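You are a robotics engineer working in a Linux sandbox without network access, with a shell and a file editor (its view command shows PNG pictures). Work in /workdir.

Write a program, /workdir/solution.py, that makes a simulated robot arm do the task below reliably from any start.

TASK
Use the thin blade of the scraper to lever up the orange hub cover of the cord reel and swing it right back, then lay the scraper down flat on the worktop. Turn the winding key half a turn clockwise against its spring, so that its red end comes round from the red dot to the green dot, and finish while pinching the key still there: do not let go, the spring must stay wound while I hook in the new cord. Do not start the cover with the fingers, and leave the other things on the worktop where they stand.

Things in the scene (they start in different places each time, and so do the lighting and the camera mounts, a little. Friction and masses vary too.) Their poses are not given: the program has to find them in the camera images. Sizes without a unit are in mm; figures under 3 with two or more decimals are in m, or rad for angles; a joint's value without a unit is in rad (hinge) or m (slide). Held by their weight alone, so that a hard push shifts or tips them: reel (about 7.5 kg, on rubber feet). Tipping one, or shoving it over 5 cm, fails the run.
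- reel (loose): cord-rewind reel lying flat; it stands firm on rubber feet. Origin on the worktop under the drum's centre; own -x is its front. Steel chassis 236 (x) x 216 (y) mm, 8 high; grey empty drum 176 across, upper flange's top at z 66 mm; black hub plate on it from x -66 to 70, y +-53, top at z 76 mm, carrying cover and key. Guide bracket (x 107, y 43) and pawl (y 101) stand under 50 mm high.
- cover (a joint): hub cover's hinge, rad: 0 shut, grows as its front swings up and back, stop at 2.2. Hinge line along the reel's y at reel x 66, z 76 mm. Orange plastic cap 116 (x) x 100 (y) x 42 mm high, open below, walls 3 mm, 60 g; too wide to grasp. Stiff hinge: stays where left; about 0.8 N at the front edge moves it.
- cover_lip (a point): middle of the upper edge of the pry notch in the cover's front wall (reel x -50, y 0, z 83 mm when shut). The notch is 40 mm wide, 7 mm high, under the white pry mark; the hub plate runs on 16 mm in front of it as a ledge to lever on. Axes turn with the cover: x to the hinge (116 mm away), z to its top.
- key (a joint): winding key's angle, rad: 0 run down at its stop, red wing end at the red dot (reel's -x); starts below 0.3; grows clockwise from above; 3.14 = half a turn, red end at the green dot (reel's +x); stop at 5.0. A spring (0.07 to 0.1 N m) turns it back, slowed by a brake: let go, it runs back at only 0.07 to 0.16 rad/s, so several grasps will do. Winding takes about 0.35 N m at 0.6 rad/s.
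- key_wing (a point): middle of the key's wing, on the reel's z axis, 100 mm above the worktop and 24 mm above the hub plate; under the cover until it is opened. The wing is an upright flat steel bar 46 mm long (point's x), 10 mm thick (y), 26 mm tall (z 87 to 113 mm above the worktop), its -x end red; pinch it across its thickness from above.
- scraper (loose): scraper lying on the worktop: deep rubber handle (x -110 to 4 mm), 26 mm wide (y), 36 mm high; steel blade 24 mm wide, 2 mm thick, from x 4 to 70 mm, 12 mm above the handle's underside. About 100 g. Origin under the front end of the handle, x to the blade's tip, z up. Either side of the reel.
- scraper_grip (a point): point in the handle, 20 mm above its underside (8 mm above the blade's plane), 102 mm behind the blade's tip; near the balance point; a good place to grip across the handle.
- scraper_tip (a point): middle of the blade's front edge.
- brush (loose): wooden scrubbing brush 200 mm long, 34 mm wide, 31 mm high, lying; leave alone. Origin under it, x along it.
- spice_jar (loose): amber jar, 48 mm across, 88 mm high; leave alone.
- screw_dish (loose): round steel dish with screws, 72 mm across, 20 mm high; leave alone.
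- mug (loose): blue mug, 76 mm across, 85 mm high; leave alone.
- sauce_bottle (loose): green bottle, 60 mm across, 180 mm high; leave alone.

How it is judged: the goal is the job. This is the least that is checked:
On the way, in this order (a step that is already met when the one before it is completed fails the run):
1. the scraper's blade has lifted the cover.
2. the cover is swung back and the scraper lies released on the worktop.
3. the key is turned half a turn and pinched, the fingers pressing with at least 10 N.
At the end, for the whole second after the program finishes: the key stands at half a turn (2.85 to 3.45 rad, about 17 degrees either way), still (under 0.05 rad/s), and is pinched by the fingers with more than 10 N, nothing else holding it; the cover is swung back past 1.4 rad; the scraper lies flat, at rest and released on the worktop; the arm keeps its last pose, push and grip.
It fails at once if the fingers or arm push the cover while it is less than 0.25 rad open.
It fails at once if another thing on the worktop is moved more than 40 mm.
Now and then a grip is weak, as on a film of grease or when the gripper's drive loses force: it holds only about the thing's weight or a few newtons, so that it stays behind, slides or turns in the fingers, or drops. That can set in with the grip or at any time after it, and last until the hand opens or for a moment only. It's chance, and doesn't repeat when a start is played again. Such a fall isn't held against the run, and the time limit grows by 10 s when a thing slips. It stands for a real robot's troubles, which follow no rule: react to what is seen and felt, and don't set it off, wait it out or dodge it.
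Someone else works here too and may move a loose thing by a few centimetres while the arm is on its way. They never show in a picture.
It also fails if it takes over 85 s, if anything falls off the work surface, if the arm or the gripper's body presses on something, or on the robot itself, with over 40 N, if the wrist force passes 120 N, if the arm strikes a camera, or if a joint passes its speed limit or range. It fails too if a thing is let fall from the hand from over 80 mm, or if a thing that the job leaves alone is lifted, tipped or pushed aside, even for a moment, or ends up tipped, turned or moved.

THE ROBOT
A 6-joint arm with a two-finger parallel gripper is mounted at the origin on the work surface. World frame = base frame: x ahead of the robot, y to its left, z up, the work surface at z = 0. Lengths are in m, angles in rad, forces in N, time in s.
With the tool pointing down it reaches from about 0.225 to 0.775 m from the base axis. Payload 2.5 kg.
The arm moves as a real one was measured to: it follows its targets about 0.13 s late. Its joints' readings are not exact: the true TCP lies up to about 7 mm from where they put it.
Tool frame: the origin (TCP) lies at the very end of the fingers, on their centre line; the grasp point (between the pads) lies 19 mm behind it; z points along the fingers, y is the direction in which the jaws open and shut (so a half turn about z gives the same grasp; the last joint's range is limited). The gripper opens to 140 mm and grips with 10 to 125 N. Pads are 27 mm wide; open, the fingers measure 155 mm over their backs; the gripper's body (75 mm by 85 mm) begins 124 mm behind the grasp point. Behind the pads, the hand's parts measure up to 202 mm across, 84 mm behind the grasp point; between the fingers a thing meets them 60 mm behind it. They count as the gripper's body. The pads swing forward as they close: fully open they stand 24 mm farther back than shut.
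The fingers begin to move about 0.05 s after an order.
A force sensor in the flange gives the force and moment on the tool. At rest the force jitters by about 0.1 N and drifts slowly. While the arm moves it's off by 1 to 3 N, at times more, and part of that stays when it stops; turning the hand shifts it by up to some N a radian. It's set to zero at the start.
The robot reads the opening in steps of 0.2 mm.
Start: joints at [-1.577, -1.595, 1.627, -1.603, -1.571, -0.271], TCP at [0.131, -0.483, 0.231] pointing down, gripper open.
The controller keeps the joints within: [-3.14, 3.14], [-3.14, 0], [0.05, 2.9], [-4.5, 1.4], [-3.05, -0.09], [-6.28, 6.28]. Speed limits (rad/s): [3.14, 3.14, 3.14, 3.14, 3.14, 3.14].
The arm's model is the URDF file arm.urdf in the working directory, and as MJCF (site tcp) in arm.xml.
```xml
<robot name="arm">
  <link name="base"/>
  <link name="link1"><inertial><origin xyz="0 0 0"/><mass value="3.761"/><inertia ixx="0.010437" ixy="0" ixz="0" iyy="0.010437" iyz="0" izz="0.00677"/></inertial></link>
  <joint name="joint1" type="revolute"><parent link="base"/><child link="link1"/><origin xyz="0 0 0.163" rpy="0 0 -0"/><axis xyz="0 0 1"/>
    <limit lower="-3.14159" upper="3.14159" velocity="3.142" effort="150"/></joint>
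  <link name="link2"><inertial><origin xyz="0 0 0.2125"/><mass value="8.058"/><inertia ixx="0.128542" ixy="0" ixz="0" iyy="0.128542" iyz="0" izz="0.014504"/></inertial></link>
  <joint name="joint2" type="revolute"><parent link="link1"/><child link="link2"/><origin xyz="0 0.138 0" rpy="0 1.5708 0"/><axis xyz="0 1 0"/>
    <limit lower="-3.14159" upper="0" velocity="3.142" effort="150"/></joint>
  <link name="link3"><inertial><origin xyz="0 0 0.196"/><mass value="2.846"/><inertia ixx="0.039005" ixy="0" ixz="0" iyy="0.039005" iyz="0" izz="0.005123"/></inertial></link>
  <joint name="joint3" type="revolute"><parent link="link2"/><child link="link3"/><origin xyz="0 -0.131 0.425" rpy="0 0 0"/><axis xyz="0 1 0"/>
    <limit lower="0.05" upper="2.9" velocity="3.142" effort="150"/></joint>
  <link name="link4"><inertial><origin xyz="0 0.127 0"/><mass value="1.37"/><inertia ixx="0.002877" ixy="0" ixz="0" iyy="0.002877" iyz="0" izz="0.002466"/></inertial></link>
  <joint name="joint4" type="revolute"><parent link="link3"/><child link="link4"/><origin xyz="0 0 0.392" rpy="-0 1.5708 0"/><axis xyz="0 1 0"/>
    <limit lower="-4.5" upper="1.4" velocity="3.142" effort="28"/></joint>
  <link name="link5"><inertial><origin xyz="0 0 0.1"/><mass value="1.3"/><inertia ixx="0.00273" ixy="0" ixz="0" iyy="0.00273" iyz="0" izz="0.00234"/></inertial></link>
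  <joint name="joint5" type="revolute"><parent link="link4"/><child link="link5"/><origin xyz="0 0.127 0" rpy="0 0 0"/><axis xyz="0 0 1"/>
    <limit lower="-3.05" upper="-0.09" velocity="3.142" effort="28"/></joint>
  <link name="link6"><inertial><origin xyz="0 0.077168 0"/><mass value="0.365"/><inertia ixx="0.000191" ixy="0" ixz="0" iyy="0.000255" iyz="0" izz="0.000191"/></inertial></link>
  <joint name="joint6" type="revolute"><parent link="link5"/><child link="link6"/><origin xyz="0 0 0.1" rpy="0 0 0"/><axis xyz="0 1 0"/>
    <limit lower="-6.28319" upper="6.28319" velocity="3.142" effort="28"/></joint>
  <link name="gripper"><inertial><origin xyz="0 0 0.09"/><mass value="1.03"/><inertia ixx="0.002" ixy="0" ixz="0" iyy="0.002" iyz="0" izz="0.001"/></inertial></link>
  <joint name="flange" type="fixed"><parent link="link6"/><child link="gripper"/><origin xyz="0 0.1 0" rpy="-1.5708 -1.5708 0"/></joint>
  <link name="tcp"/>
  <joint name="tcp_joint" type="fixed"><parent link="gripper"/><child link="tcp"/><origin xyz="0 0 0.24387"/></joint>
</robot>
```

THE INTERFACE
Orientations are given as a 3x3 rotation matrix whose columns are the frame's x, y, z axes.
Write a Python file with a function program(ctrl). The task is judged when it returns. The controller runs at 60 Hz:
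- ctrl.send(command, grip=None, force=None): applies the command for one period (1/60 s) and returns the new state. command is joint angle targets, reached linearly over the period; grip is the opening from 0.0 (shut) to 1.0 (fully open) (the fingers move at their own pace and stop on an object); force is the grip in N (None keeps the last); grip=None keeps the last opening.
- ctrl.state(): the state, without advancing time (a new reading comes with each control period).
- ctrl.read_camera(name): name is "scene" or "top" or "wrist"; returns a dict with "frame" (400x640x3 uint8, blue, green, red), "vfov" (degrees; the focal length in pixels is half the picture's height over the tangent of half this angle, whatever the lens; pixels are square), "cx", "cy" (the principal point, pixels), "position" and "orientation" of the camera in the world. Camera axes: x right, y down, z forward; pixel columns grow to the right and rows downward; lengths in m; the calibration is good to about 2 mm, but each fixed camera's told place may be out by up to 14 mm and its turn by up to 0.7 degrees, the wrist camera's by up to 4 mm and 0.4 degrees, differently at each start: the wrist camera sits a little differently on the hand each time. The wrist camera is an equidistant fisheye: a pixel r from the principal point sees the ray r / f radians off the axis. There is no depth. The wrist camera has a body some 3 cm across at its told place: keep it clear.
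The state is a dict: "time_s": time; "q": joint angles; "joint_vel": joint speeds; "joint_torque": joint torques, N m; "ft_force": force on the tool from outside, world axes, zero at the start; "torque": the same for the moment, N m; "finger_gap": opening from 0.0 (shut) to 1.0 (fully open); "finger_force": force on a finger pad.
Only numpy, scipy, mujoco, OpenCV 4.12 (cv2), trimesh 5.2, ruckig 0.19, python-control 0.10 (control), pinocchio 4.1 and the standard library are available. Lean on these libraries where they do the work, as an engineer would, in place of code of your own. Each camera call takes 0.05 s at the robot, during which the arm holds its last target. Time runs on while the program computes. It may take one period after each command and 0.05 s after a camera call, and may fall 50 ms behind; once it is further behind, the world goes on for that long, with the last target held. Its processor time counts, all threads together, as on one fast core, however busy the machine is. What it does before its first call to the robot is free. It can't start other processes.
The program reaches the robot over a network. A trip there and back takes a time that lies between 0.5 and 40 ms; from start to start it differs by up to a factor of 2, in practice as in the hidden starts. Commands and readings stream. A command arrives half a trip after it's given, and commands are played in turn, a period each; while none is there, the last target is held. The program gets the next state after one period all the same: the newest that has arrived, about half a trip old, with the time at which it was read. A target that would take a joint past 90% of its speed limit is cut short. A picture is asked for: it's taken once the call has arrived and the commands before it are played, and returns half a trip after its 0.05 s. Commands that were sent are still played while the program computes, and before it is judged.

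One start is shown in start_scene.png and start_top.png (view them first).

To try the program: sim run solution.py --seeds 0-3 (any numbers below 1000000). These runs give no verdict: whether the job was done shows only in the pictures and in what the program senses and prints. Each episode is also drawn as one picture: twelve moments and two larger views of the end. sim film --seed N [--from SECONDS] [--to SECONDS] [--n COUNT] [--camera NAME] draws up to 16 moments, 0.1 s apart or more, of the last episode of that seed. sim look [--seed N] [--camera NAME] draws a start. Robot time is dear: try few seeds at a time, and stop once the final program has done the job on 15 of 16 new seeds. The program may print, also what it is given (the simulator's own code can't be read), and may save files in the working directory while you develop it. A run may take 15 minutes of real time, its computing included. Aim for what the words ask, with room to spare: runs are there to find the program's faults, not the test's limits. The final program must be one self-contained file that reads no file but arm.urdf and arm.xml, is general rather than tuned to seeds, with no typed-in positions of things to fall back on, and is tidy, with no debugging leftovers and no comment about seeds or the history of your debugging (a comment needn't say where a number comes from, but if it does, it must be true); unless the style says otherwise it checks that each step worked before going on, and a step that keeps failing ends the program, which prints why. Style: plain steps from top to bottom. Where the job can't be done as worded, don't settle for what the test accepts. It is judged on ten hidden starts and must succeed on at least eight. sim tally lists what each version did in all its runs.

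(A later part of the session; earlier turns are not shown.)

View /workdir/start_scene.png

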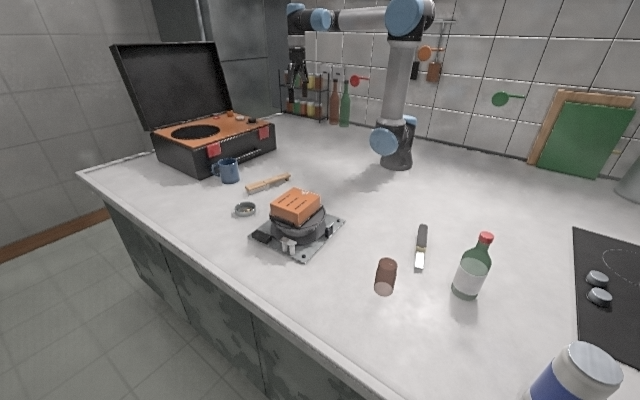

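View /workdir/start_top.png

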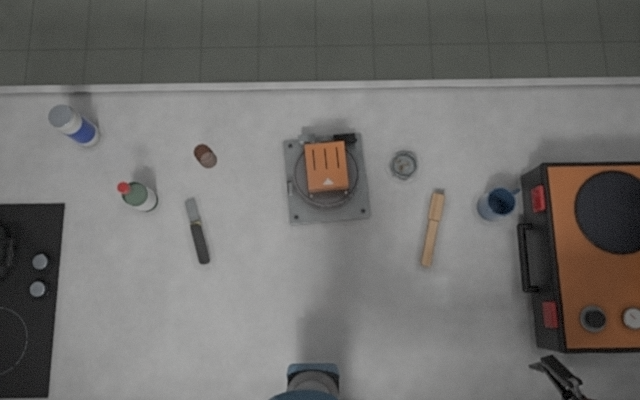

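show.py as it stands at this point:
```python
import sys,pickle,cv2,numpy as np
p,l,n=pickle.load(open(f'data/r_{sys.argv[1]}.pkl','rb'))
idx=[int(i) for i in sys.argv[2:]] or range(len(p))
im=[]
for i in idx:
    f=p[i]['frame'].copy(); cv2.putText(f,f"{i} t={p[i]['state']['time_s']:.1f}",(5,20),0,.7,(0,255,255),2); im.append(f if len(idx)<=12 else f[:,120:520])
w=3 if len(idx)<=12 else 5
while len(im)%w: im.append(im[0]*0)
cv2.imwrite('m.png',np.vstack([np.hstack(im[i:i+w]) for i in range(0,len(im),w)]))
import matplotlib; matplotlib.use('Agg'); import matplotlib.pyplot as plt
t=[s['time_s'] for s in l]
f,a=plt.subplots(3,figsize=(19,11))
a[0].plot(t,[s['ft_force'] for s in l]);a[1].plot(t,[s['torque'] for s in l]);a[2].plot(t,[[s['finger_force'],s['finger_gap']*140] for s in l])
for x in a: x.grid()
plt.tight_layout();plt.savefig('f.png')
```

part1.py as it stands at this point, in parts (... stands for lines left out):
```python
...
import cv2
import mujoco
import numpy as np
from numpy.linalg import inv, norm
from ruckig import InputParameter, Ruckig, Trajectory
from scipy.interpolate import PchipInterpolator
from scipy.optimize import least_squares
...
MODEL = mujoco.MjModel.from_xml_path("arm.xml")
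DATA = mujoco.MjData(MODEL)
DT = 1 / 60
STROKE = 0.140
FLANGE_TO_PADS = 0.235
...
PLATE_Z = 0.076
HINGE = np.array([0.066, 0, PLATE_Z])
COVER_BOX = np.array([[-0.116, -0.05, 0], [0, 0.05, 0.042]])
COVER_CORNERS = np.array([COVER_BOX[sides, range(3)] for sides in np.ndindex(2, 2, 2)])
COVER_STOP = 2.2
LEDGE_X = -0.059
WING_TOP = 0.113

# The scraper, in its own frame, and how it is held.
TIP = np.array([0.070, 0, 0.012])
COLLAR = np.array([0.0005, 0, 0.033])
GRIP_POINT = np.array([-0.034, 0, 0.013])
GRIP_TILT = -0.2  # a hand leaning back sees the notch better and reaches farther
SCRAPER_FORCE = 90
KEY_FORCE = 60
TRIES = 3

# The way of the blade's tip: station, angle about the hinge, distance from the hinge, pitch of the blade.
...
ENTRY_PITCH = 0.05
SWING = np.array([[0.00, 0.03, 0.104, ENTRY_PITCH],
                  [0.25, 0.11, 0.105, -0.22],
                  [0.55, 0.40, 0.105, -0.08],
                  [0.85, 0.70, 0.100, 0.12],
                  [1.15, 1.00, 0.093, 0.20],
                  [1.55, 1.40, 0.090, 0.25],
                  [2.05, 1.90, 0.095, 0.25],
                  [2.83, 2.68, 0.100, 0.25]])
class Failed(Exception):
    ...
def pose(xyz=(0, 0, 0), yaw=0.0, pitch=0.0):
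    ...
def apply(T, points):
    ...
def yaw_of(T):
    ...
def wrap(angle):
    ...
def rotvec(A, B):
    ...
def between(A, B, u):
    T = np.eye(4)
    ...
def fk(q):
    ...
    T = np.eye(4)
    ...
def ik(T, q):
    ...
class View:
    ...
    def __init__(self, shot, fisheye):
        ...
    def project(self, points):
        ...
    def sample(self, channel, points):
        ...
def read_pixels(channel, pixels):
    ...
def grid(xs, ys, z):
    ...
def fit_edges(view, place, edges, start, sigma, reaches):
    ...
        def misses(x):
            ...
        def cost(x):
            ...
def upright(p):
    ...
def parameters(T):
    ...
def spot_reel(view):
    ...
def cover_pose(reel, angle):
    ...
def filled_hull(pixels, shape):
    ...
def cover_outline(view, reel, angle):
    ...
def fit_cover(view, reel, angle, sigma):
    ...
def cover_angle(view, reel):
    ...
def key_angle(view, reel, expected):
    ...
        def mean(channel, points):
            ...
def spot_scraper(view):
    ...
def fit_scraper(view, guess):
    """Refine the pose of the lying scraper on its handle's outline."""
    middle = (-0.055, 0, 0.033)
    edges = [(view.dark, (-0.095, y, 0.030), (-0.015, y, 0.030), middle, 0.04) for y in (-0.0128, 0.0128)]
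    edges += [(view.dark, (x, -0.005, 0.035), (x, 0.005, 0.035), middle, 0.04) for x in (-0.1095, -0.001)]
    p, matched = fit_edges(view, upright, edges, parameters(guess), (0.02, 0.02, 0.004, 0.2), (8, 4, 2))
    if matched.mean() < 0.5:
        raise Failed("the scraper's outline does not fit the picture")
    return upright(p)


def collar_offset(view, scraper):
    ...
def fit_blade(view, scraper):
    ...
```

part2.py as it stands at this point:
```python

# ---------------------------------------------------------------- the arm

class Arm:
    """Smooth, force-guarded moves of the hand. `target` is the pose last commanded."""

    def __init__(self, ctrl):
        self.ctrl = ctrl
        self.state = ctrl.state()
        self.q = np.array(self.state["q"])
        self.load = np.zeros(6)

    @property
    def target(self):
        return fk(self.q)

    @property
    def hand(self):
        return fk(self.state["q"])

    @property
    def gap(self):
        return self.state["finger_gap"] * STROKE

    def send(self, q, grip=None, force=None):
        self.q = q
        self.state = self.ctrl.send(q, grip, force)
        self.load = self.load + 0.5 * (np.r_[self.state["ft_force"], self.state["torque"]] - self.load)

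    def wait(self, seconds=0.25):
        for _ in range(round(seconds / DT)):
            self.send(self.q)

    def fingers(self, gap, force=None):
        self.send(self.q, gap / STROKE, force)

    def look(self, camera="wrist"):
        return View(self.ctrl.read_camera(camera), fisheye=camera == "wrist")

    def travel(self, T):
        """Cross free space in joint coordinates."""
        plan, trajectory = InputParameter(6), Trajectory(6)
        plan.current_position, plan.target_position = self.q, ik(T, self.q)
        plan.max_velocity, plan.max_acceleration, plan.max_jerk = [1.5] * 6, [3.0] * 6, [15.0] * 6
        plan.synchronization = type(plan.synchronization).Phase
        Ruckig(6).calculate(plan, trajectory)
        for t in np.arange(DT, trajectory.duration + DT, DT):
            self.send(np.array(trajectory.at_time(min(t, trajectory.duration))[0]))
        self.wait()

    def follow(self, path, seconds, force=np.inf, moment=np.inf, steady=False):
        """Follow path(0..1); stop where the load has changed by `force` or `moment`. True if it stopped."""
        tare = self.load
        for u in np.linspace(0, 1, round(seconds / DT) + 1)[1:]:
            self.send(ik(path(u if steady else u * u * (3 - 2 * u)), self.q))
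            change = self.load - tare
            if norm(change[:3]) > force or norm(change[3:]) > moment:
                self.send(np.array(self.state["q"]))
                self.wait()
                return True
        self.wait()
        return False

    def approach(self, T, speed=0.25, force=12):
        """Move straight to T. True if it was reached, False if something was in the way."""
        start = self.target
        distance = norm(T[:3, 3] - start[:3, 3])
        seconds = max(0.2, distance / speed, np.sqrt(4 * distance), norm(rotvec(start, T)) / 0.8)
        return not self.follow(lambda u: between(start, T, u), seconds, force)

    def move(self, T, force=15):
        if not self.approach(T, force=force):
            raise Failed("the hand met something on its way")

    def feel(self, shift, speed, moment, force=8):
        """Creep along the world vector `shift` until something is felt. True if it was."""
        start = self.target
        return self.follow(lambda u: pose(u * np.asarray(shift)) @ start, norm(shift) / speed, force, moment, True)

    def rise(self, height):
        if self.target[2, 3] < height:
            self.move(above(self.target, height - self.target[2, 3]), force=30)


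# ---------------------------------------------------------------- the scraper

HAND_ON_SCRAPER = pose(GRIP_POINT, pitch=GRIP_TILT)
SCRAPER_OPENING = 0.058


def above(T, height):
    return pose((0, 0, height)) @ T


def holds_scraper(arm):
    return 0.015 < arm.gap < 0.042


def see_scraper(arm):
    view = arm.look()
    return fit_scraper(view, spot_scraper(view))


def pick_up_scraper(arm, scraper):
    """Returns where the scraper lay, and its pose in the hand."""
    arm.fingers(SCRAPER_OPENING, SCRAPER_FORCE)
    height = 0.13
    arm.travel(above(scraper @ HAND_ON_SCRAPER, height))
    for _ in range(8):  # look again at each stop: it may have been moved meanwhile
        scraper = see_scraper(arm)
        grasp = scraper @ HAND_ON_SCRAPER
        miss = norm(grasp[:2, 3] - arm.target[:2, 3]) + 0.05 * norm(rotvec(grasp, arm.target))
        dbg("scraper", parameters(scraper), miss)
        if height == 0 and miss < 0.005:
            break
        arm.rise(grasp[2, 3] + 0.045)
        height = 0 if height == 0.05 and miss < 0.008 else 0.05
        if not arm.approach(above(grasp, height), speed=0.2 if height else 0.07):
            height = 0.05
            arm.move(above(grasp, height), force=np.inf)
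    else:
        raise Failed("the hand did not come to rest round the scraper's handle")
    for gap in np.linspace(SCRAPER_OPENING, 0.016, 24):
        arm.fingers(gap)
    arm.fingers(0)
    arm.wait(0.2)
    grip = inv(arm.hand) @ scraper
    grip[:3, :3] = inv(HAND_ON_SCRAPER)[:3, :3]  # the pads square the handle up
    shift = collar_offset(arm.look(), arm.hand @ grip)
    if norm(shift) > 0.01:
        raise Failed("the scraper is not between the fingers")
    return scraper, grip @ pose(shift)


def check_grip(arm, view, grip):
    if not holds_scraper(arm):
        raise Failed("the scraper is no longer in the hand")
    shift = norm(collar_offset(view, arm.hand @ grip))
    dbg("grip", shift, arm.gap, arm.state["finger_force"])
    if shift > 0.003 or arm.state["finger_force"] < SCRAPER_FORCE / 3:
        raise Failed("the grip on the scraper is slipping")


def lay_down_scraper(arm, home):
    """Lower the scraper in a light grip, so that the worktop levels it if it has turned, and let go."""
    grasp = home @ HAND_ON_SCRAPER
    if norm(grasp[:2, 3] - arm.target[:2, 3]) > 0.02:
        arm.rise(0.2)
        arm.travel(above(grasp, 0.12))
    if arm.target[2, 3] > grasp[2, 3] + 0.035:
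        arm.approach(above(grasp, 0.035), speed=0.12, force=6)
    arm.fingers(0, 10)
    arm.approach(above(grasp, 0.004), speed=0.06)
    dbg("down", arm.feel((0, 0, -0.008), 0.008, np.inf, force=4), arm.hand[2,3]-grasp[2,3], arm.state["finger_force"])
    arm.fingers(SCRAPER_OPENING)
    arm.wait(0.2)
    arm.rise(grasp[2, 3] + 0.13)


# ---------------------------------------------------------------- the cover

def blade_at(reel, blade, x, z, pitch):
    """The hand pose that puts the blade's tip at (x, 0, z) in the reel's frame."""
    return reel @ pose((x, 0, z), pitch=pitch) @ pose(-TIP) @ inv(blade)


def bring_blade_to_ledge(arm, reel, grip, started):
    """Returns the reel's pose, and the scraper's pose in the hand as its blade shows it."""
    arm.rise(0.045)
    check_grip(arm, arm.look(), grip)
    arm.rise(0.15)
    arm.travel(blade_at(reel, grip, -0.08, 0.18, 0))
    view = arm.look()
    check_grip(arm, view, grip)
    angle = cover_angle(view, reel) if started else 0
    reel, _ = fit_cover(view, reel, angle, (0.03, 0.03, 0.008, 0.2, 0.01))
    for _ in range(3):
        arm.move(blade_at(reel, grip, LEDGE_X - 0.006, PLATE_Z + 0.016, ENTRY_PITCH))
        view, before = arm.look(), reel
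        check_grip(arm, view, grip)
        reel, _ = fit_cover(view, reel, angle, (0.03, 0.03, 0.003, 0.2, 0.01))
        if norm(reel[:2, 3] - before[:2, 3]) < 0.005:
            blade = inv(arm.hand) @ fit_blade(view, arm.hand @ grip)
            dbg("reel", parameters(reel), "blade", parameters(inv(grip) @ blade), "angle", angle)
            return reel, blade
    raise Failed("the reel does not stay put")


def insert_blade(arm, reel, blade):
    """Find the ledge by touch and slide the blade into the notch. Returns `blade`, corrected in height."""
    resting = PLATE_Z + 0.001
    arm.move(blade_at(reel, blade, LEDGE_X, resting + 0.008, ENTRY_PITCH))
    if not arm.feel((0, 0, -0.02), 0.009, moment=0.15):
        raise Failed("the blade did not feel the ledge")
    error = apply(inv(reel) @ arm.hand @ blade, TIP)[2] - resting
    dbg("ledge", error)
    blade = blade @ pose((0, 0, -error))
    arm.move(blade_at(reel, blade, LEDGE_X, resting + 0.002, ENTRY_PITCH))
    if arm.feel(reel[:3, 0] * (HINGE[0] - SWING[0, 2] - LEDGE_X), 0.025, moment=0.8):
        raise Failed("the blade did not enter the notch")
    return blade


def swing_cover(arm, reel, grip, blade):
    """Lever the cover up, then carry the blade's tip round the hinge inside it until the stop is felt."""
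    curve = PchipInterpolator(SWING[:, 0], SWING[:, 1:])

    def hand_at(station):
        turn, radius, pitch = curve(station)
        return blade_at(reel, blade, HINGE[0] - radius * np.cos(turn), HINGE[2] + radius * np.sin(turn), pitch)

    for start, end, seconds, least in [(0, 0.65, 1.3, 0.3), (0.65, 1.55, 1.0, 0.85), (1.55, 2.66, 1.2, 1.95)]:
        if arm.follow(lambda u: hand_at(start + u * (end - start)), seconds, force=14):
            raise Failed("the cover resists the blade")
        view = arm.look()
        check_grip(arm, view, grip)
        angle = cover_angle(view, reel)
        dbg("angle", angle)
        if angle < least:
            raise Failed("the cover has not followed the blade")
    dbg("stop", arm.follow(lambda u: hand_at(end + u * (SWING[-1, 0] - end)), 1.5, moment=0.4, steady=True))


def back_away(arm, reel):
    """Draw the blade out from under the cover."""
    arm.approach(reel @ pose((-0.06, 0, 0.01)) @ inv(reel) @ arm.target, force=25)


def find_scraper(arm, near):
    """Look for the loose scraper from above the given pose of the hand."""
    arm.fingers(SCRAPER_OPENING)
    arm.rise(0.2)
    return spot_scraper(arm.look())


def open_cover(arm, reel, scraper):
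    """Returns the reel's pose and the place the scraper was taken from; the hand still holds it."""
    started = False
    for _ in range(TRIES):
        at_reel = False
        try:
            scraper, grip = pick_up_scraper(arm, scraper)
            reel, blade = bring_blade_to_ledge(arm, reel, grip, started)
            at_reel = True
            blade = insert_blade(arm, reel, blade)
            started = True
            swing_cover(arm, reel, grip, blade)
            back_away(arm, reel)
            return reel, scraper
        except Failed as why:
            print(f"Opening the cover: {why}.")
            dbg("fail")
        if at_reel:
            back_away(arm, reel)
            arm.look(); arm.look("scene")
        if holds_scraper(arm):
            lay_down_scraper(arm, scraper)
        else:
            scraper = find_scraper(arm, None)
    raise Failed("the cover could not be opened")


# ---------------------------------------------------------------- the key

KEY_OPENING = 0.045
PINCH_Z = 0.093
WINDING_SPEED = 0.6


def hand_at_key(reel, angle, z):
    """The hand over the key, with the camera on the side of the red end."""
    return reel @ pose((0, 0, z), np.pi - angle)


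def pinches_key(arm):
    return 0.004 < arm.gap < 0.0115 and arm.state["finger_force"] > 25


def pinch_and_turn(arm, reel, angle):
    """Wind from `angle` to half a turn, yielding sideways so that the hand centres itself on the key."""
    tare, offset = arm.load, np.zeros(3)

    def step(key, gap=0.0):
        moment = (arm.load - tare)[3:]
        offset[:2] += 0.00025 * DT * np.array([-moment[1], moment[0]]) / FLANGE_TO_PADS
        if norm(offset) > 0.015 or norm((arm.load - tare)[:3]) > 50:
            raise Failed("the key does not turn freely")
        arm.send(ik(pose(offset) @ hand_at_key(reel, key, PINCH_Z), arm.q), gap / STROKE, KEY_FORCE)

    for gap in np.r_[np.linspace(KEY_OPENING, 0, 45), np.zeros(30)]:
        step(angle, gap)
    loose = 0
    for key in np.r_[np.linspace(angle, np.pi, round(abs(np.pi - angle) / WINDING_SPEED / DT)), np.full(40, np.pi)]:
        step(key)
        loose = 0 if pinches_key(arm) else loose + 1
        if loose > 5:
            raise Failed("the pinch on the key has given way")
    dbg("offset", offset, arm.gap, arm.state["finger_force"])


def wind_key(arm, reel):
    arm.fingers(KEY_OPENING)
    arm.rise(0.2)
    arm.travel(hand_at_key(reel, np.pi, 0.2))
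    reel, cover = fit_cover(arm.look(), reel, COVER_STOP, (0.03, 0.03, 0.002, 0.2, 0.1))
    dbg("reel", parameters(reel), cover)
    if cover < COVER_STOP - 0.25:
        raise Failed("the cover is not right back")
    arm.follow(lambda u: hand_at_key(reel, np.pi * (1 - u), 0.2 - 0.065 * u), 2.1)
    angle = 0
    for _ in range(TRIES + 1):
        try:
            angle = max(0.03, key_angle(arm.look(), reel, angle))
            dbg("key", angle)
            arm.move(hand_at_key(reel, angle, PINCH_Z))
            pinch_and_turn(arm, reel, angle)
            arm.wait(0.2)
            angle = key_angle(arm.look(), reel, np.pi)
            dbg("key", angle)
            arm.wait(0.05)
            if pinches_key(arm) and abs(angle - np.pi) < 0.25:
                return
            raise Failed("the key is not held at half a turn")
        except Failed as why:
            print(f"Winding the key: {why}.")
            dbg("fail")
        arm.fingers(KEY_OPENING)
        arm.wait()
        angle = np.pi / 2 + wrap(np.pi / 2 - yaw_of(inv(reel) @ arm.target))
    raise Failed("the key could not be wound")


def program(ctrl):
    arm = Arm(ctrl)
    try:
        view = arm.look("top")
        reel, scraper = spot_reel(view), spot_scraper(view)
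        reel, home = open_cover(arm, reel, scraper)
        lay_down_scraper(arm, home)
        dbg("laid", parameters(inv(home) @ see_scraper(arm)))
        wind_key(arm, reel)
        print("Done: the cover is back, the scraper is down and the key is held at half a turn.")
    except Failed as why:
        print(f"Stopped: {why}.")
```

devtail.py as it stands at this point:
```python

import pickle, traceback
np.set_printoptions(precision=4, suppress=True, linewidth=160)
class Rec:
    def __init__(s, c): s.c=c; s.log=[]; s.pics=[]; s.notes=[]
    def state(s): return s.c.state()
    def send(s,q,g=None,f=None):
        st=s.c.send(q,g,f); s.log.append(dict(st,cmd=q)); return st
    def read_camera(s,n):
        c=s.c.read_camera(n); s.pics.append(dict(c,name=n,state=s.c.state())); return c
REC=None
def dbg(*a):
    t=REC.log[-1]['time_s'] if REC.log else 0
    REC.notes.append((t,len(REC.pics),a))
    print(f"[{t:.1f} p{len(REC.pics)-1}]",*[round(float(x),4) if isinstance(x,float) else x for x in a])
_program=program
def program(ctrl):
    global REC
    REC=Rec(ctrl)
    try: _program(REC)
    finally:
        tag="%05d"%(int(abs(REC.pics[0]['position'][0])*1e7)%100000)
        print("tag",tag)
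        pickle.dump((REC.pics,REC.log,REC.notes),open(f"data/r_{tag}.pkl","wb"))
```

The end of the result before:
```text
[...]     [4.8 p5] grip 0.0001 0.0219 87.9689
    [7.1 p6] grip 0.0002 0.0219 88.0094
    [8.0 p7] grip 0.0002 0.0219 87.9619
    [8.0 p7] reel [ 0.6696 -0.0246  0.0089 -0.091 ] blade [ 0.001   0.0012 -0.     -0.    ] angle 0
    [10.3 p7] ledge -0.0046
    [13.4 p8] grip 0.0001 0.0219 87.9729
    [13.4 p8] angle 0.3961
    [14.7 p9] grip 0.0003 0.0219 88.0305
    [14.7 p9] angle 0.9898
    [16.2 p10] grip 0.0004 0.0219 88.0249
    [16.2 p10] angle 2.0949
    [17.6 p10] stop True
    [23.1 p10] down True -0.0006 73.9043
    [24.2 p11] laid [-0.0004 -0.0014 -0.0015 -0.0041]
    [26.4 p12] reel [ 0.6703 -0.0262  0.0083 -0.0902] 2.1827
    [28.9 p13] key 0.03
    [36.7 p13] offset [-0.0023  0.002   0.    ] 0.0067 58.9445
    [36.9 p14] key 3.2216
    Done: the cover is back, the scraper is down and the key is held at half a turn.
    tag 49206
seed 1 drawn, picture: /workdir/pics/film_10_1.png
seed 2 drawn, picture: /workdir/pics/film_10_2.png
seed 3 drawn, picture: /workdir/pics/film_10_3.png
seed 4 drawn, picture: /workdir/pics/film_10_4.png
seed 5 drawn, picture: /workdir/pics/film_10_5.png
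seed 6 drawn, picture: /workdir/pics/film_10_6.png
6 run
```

```bash
cd /workdir; python3 show.py 86545; python3 -c "
import pickle,cv2,numpy as np
r=[]
for tag,idx in (('86545',(3,4,5,6,7,9)),('66477',(3,5,7,8,9,10)),):
  p,l,n=pickle.load(open(f'data/r_{tag}.pkl','rb'))
  r.append(np.hstack([cv2.resize(p[i]['frame'][80:360,255:360],None,fx=3,fy=3,interpolation=cv2.INTER_CUBIC) for i in idx]))
cv2.imwrite('m.png',np.vstack(r))"
```

View /workdir/m.png

View /workdir/f.png

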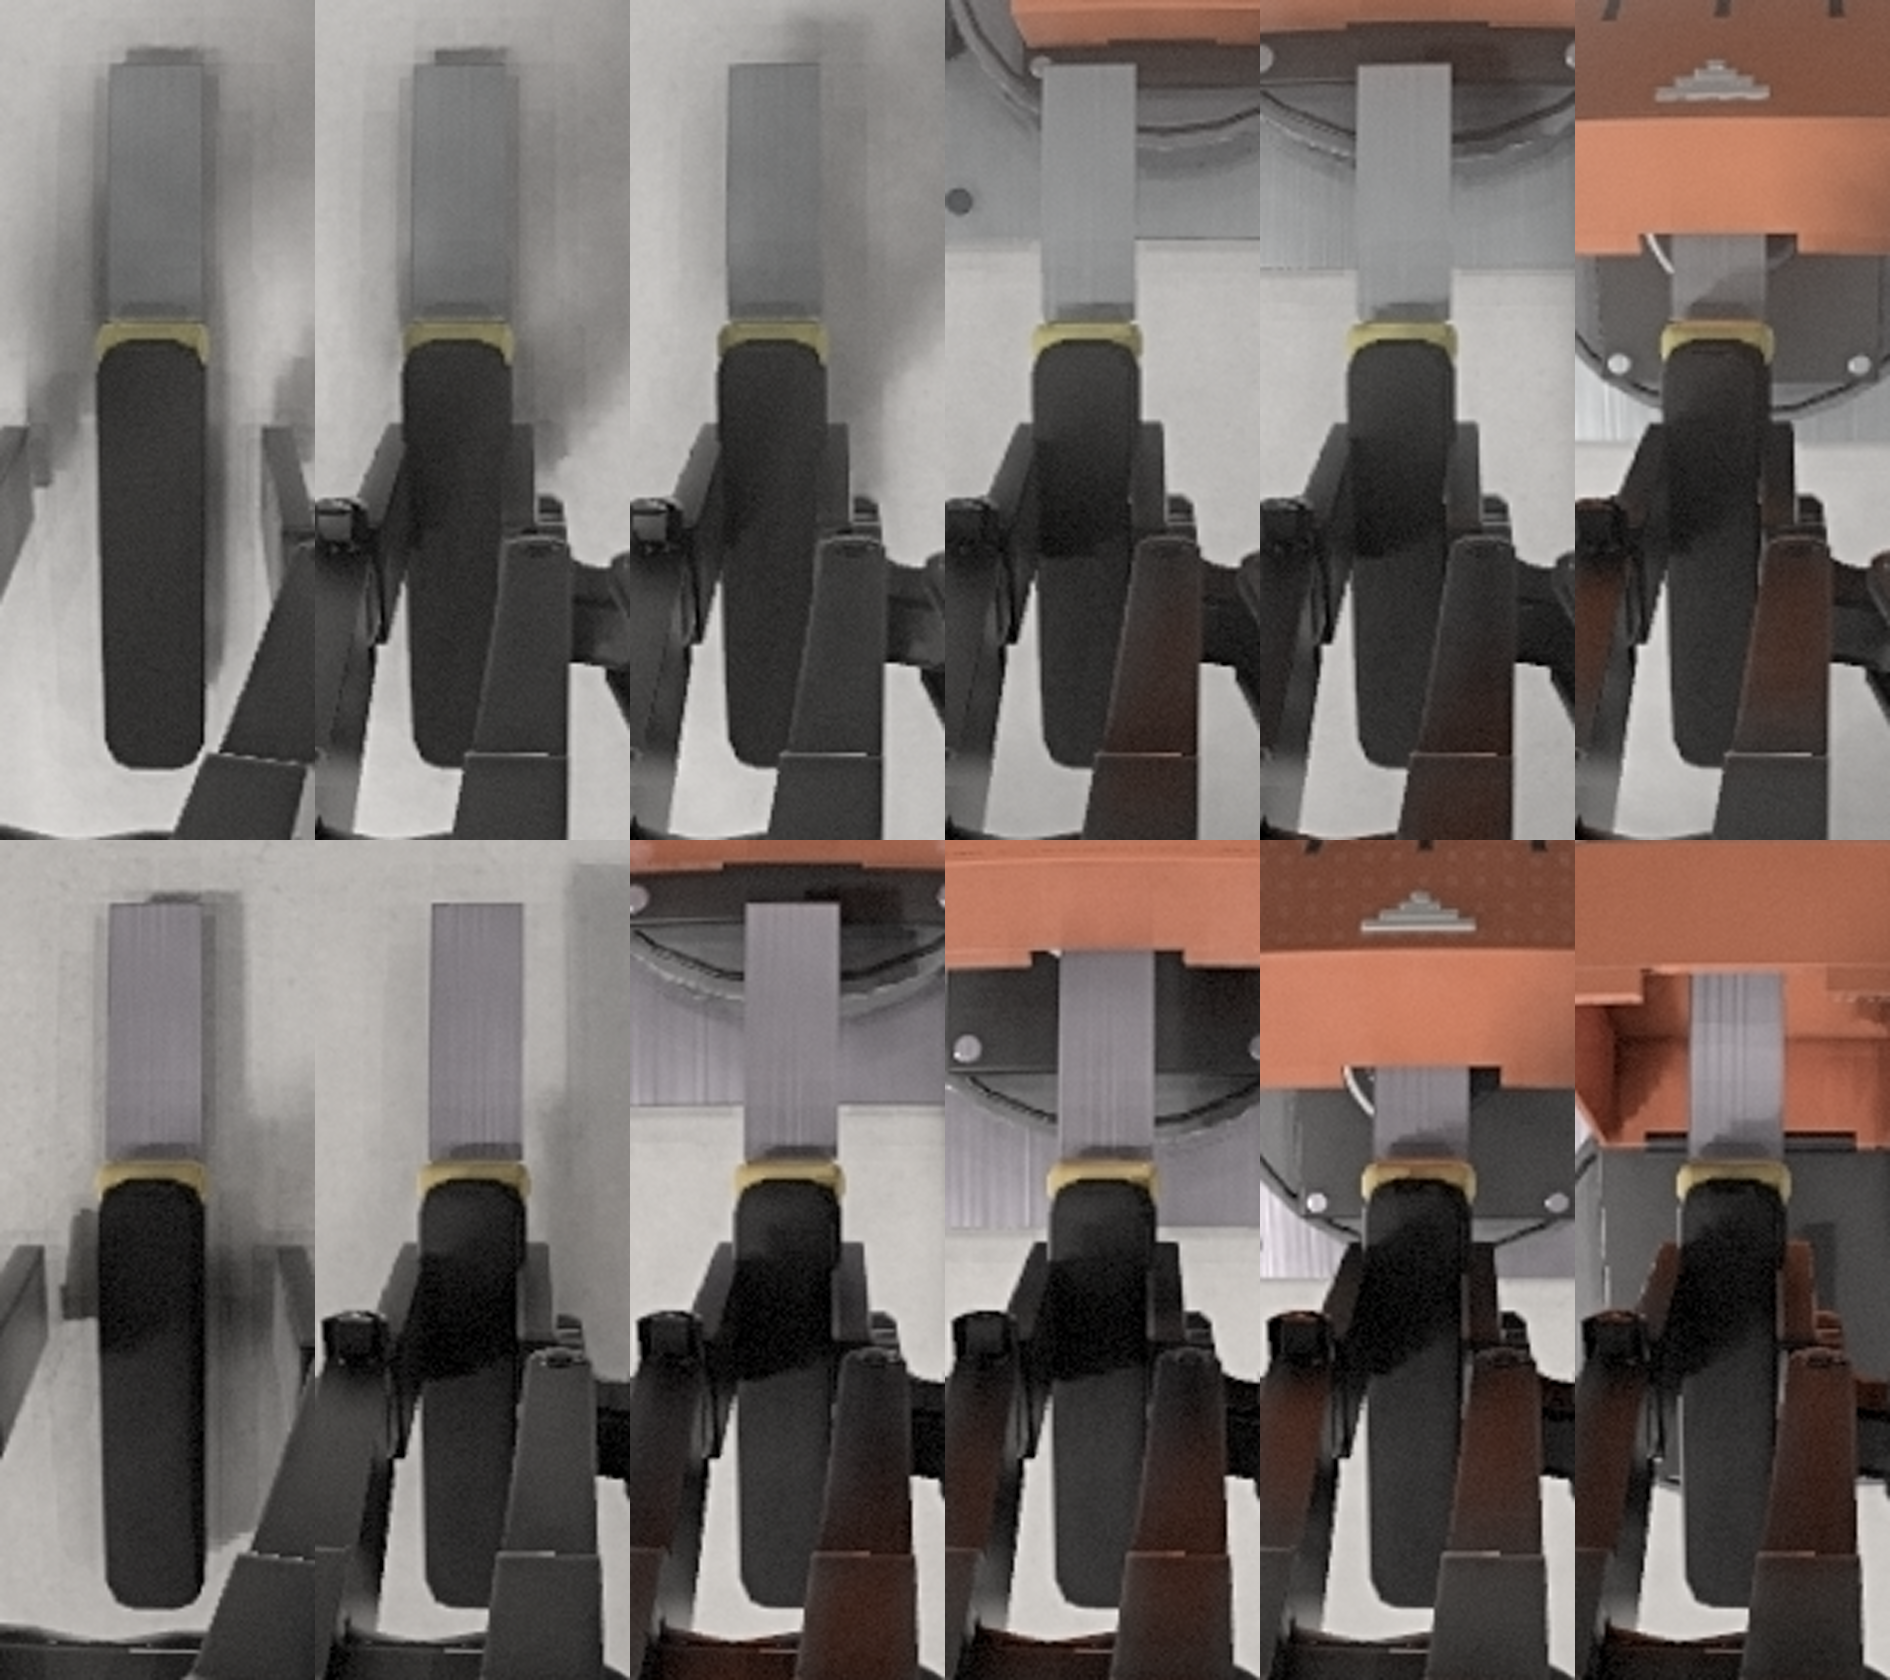

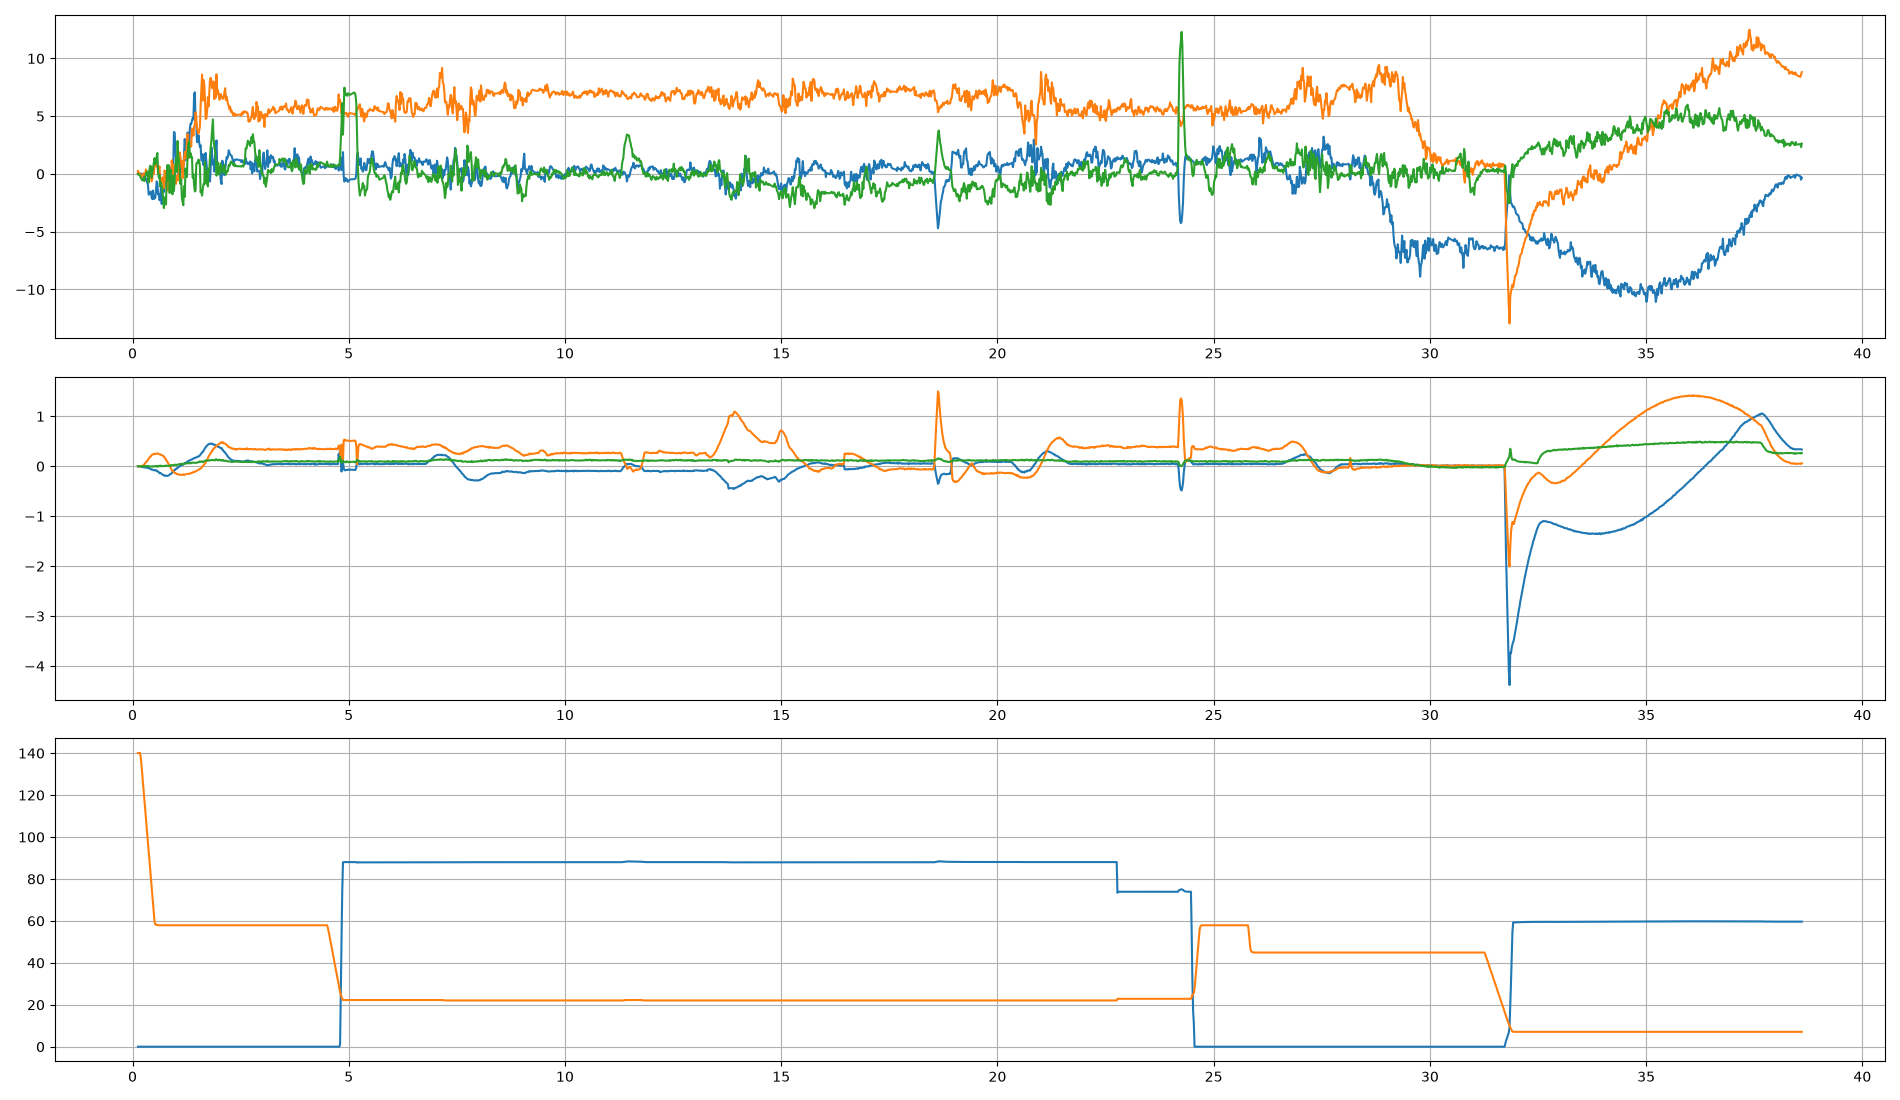

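```bash
cd /workdir; cat > t3.py <<'E'
from part1 import *
import pickle,glob,time
np.set_printoptions(precision=4,suppress=True,linewidth=160)
for tag in "86545 34865 14608 69846 66477 49206".split():
    p,l,n=pickle.load(open(f'data/r_{tag}.pkl','rb'))
    reel=upright([a for t,i,a in n if a[0]=='reel'][0][1])
    v=View(p[7],True)
    out=[]
    # cover top sides using luma / warm ; drum rim
    for ch in (v.warm,v.light):
        e=[(ch,(-.04,y,.118),(0.0,y,.118),(0,0,.118),.03) for y in (-.05,.05)]
        out.append(fit_edges(v,lambda q:reel@pose((0,*q)),e,(0,0),(.01,.01),(4,2))[0][1])
    # blade width and length
    v=View(p[3],True); s=upright([a for t,i,a in n if a[0]=='scraper'][-1][1])
    e=[(v.dark,(-.095,y,.03),(-.015,y,.03),(-.05,0,.03),.04) for y in (-.0128,.0128)]
    out.append(fit_edges(v,lambda q:s@pose((0,*q)),e,(0,0),(.03,.03),(4,2))[0][1])
    # scraper depth from the approach: rear-front length in three views
    L=[]
    for i in (1,2,3):
        v=View(p[i],True); xs=[]
        for x in (-.1095,-.001):
            e=[(v.dark,(x,-.004,.035),(x,.004,.035),(-.05,0,.03),.04)]
            xs.append(fit_edges(v,lambda q:s@pose((q[0],0,0)),e,(0,),(.03,),(4,2))[0][0])
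        L.append(xs)
    print(tag,np.array(out),np.array(L).ravel())
E
python3 t3.py
```

```text
86545 [ 0.0001 -0.0004  0.0021] [ 0.0002  0.0006  0.0002 -0.0002  0.      0.    ]
34865 [-0.0004 -0.0004 -0.0005] [ 0.0005 -0.0001  0.0003 -0.0001 -0.      0.    ]
14608 [ 0.     -0.0001 -0.0012] [ 0.0003 -0.0004  0.0004 -0.0002 -0.      0.    ]
69846 [ 0.0002 -0.0004  0.002 ] [-0.0003 -0.0007  0.      0.      0.      0.    ]
66477 [-0.0002 -0.0007 -0.0014] [ 0.     -0.0005 -0.0001 -0.0001  0.      0.    ]
49206 [ 0.0003 -0.0004  0.0008] [-0.0002 -0.0008 -0.     -0.0004 -0.      0.    ]
```

```bash
cd /workdir; python3 - <<'E'
s=open('part1.py').read()
s=s.replace("(-0.0128, 0.0128)","(-0.01255, 0.01255)").replace("(-0.1095, -0.001)","(-0.1068, -0.0005)").replace("[-0.034, 0, 0.013]","[-0.034, 0, 0.010]")
open('part1.py','w').write(s)
s=open('part2.py').read()
s=s.replace('''        self.load = np.zeros(6)
''','''        self.load = np.zeros(6)
        self.last_grip_q = self.q
''').replace('''
    def wait(self''','''        if self.state["finger_force"] > 1:
            self.last_grip_q = np.array(self.state["q"])

    def wait(self''')
s=s.replace("shift = norm(collar_offset(view, arm.hand @ grip))","shift = abs(collar_offset(view, arm.hand @ grip)[0])")
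s=s.replace('''    arm.fingers(SCRAPER_OPENING)
    arm.rise(0.2)
    return spot_scraper(arm.look())
''','''    arm.fingers(STROKE)
    arm.rise(0.22)
    lost = fk(arm.last_grip_q)
    for side in (-0.07, 0.07):
        arm.travel(pose((*lost[:2, 3], 0.24), yaw_of(lost)) @ pose((-0.01, side, 0), pitch=GRIP_TILT))
        arm.look()
    arm.look("top"); arm.look("scene")
    raise Failed("survey")
''')
s=s.replace("(1.55, 2.66, 1.2, 1.95)","(1.55, 2.69, 1.2, 1.95)").replace("(SWING[-1, 0] - end)), 1.5,","(SWING[-1, 0] - end)), 1.2,")
s=s.replace('''            arm.look(); arm.look("scene")\n''','')
open('part2.py','w').write(s)
s=open('devtail.py').read()
s=s.replace('''        st=s.c.send(q,g,f)''','''        if g is not None: s.g=g
        t=s.log[-1]['time_s'] if s.log else 0
        for ev in EVENTS:
            name,nth,delay,dur,gap=ev[:5]
            hits=[n[0] for n in s.notes if n[2][0]==name]
            if len(hits)>nth and len(ev)==5 and t>hits[nth]+delay:
                if t<hits[nth]+delay+dur and s.g<gap/140: g=gap/140
                else: g=s.g; ev.append(1); print("staged fault over",round(t,1))
        st=s.c.send(q,g,f)''').replace("s.notes=[]","s.notes=[]; s.g=1")
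open('devtail.py','w').write(s)
E
cat > mk.sh <<'E'
cat part1.py part2.py devtail.py > dev.py; echo "EVENTS=$1" >> dev.py
E
sh mk.sh '[["ledge",0,0.9,.5,29]]'; sim run dev.py --seeds 7 | grep -v scraper\ \\[
sh mk.sh '[["angle",0,0.4,.5,29]]'; sim run dev.py --seeds 8| grep -v scraper\ \\[
sh mk.sh '[["angle",1,0.8,.5,29]]'; sim run dev.py --seeds 9| grep -v scraper\ \\[
sh mk.sh '[["grip",0,1.7,.5,29]]'; sim run dev.py --seeds 10| grep -v scraper\ \\[
```

```text
seed 7: ran (18.37 s)
  peaks (forces smoothed over 0.04 s; joint_speed as a share of its limit): {'wrist_N': 87.5, 'joint_speed': 0.48}
  printed:
    [5.6 p5] grip 0.0001 0.0219 87.9913
    [7.8 p6] grip 0.0002 0.0219 88.0003
    [8.7 p7] grip 0.0002 0.0219 87.9877
    [8.7 p7] reel [ 0.6767  0.0555  0.0073 -0.2101] blade [-0.0006  0.0012  0.      0.    ] angle 0
    [10.6 p7] ledge -0.0008
    staged fault over 12.0
    Opening the cover: the cover resists the blade.
    [12.9 p7] fail
    Stopped: survey.
    tag 15056
seed 7 drawn, picture: /workdir/pics/film_11_7.png
1 run
seed 8: ran (19.54 s, 0.15 s of it while the program computed)
  peaks (forces smoothed over 0.04 s; joint_speed as a share of its limit): {'wrist_N': 9.81, 'joint_speed': 0.36}; upsets: ['scraper was moved 16 mm at 1.1 s']
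  printed:
    [4.9 p5] grip 0.0 0.0219 87.9658
    [7.2 p6] grip 0.0001 0.0219 87.9669
    [8.1 p7] grip 0.0001 0.0219 87.9707
    [8.1 p7] reel [0.6543 0.0668 0.0072 0.234 ] blade [-0.0008  0.0017  0.      0.    ] angle 0
    [10.0 p7] ledge -0.0003
    [13.1 p8] grip 0.0001 0.0219 87.9752
    [13.1 p8] angle 0.3942
    staged fault over 14.0
    Opening the cover: the scraper is no longer in the hand.
    [14.4 p9] fail
    Stopped: survey.
    tag 26028
seed 8 drawn, picture: /workdir/pics/film_12_8.png
1 run
seed 9: ran (34.19 s)
  peaks (forces smoothed over 0.04 s; joint_speed as a share of its limit): {'wrist_N': 16.35, 'joint_speed': 0.46}; upsets: ['scraper was moved 22 mm at 1.2 s']
  printed:
    [5.1 p5] grip 0.0 0.0217 87.9671
    [7.5 p6] grip 0.0 0.0217 87.9711
    [8.3 p7] grip 0.0 0.0217 87.9734
    Opening the cover: the cover's outline does not fit the picture.
    [8.3 p7] fail
    [13.2 p7] down True 0.0014 73.8351
    [18.0 p12] grip 0.0 0.0219 87.9531
    [20.4 p13] grip 0.0 0.0219 87.9573
    [21.2 p14] grip 0.0001 0.0219 87.959
    Opening the cover: the cover's outline does not fit the picture.
    [21.2 p14] fail
    [26.1 p14] down True 0.0007 73.8965
    Opening the cover: the scraper is not between the fingers.
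    [30.3 p18] fail
    [31.7 p18] down True 0.0007 74.2499
    Stopped: the cover could not be opened.
    tag 26118
seed 9 drawn, picture: /workdir/pics/film_13_9.png
1 run
seed 10: ran (10.41 s)
  peaks (forces smoothed over 0.04 s; joint_speed as a share of its limit): {'wrist_N': 8.09, 'joint_speed': 0.48}
  printed:
    Opening the cover: the scraper is no longer in the hand.
    [5.6 p5] fail
    Stopped: survey.
    tag 97630
seed 10 drawn, picture: /workdir/pics/film_14_10.png
1 run
```

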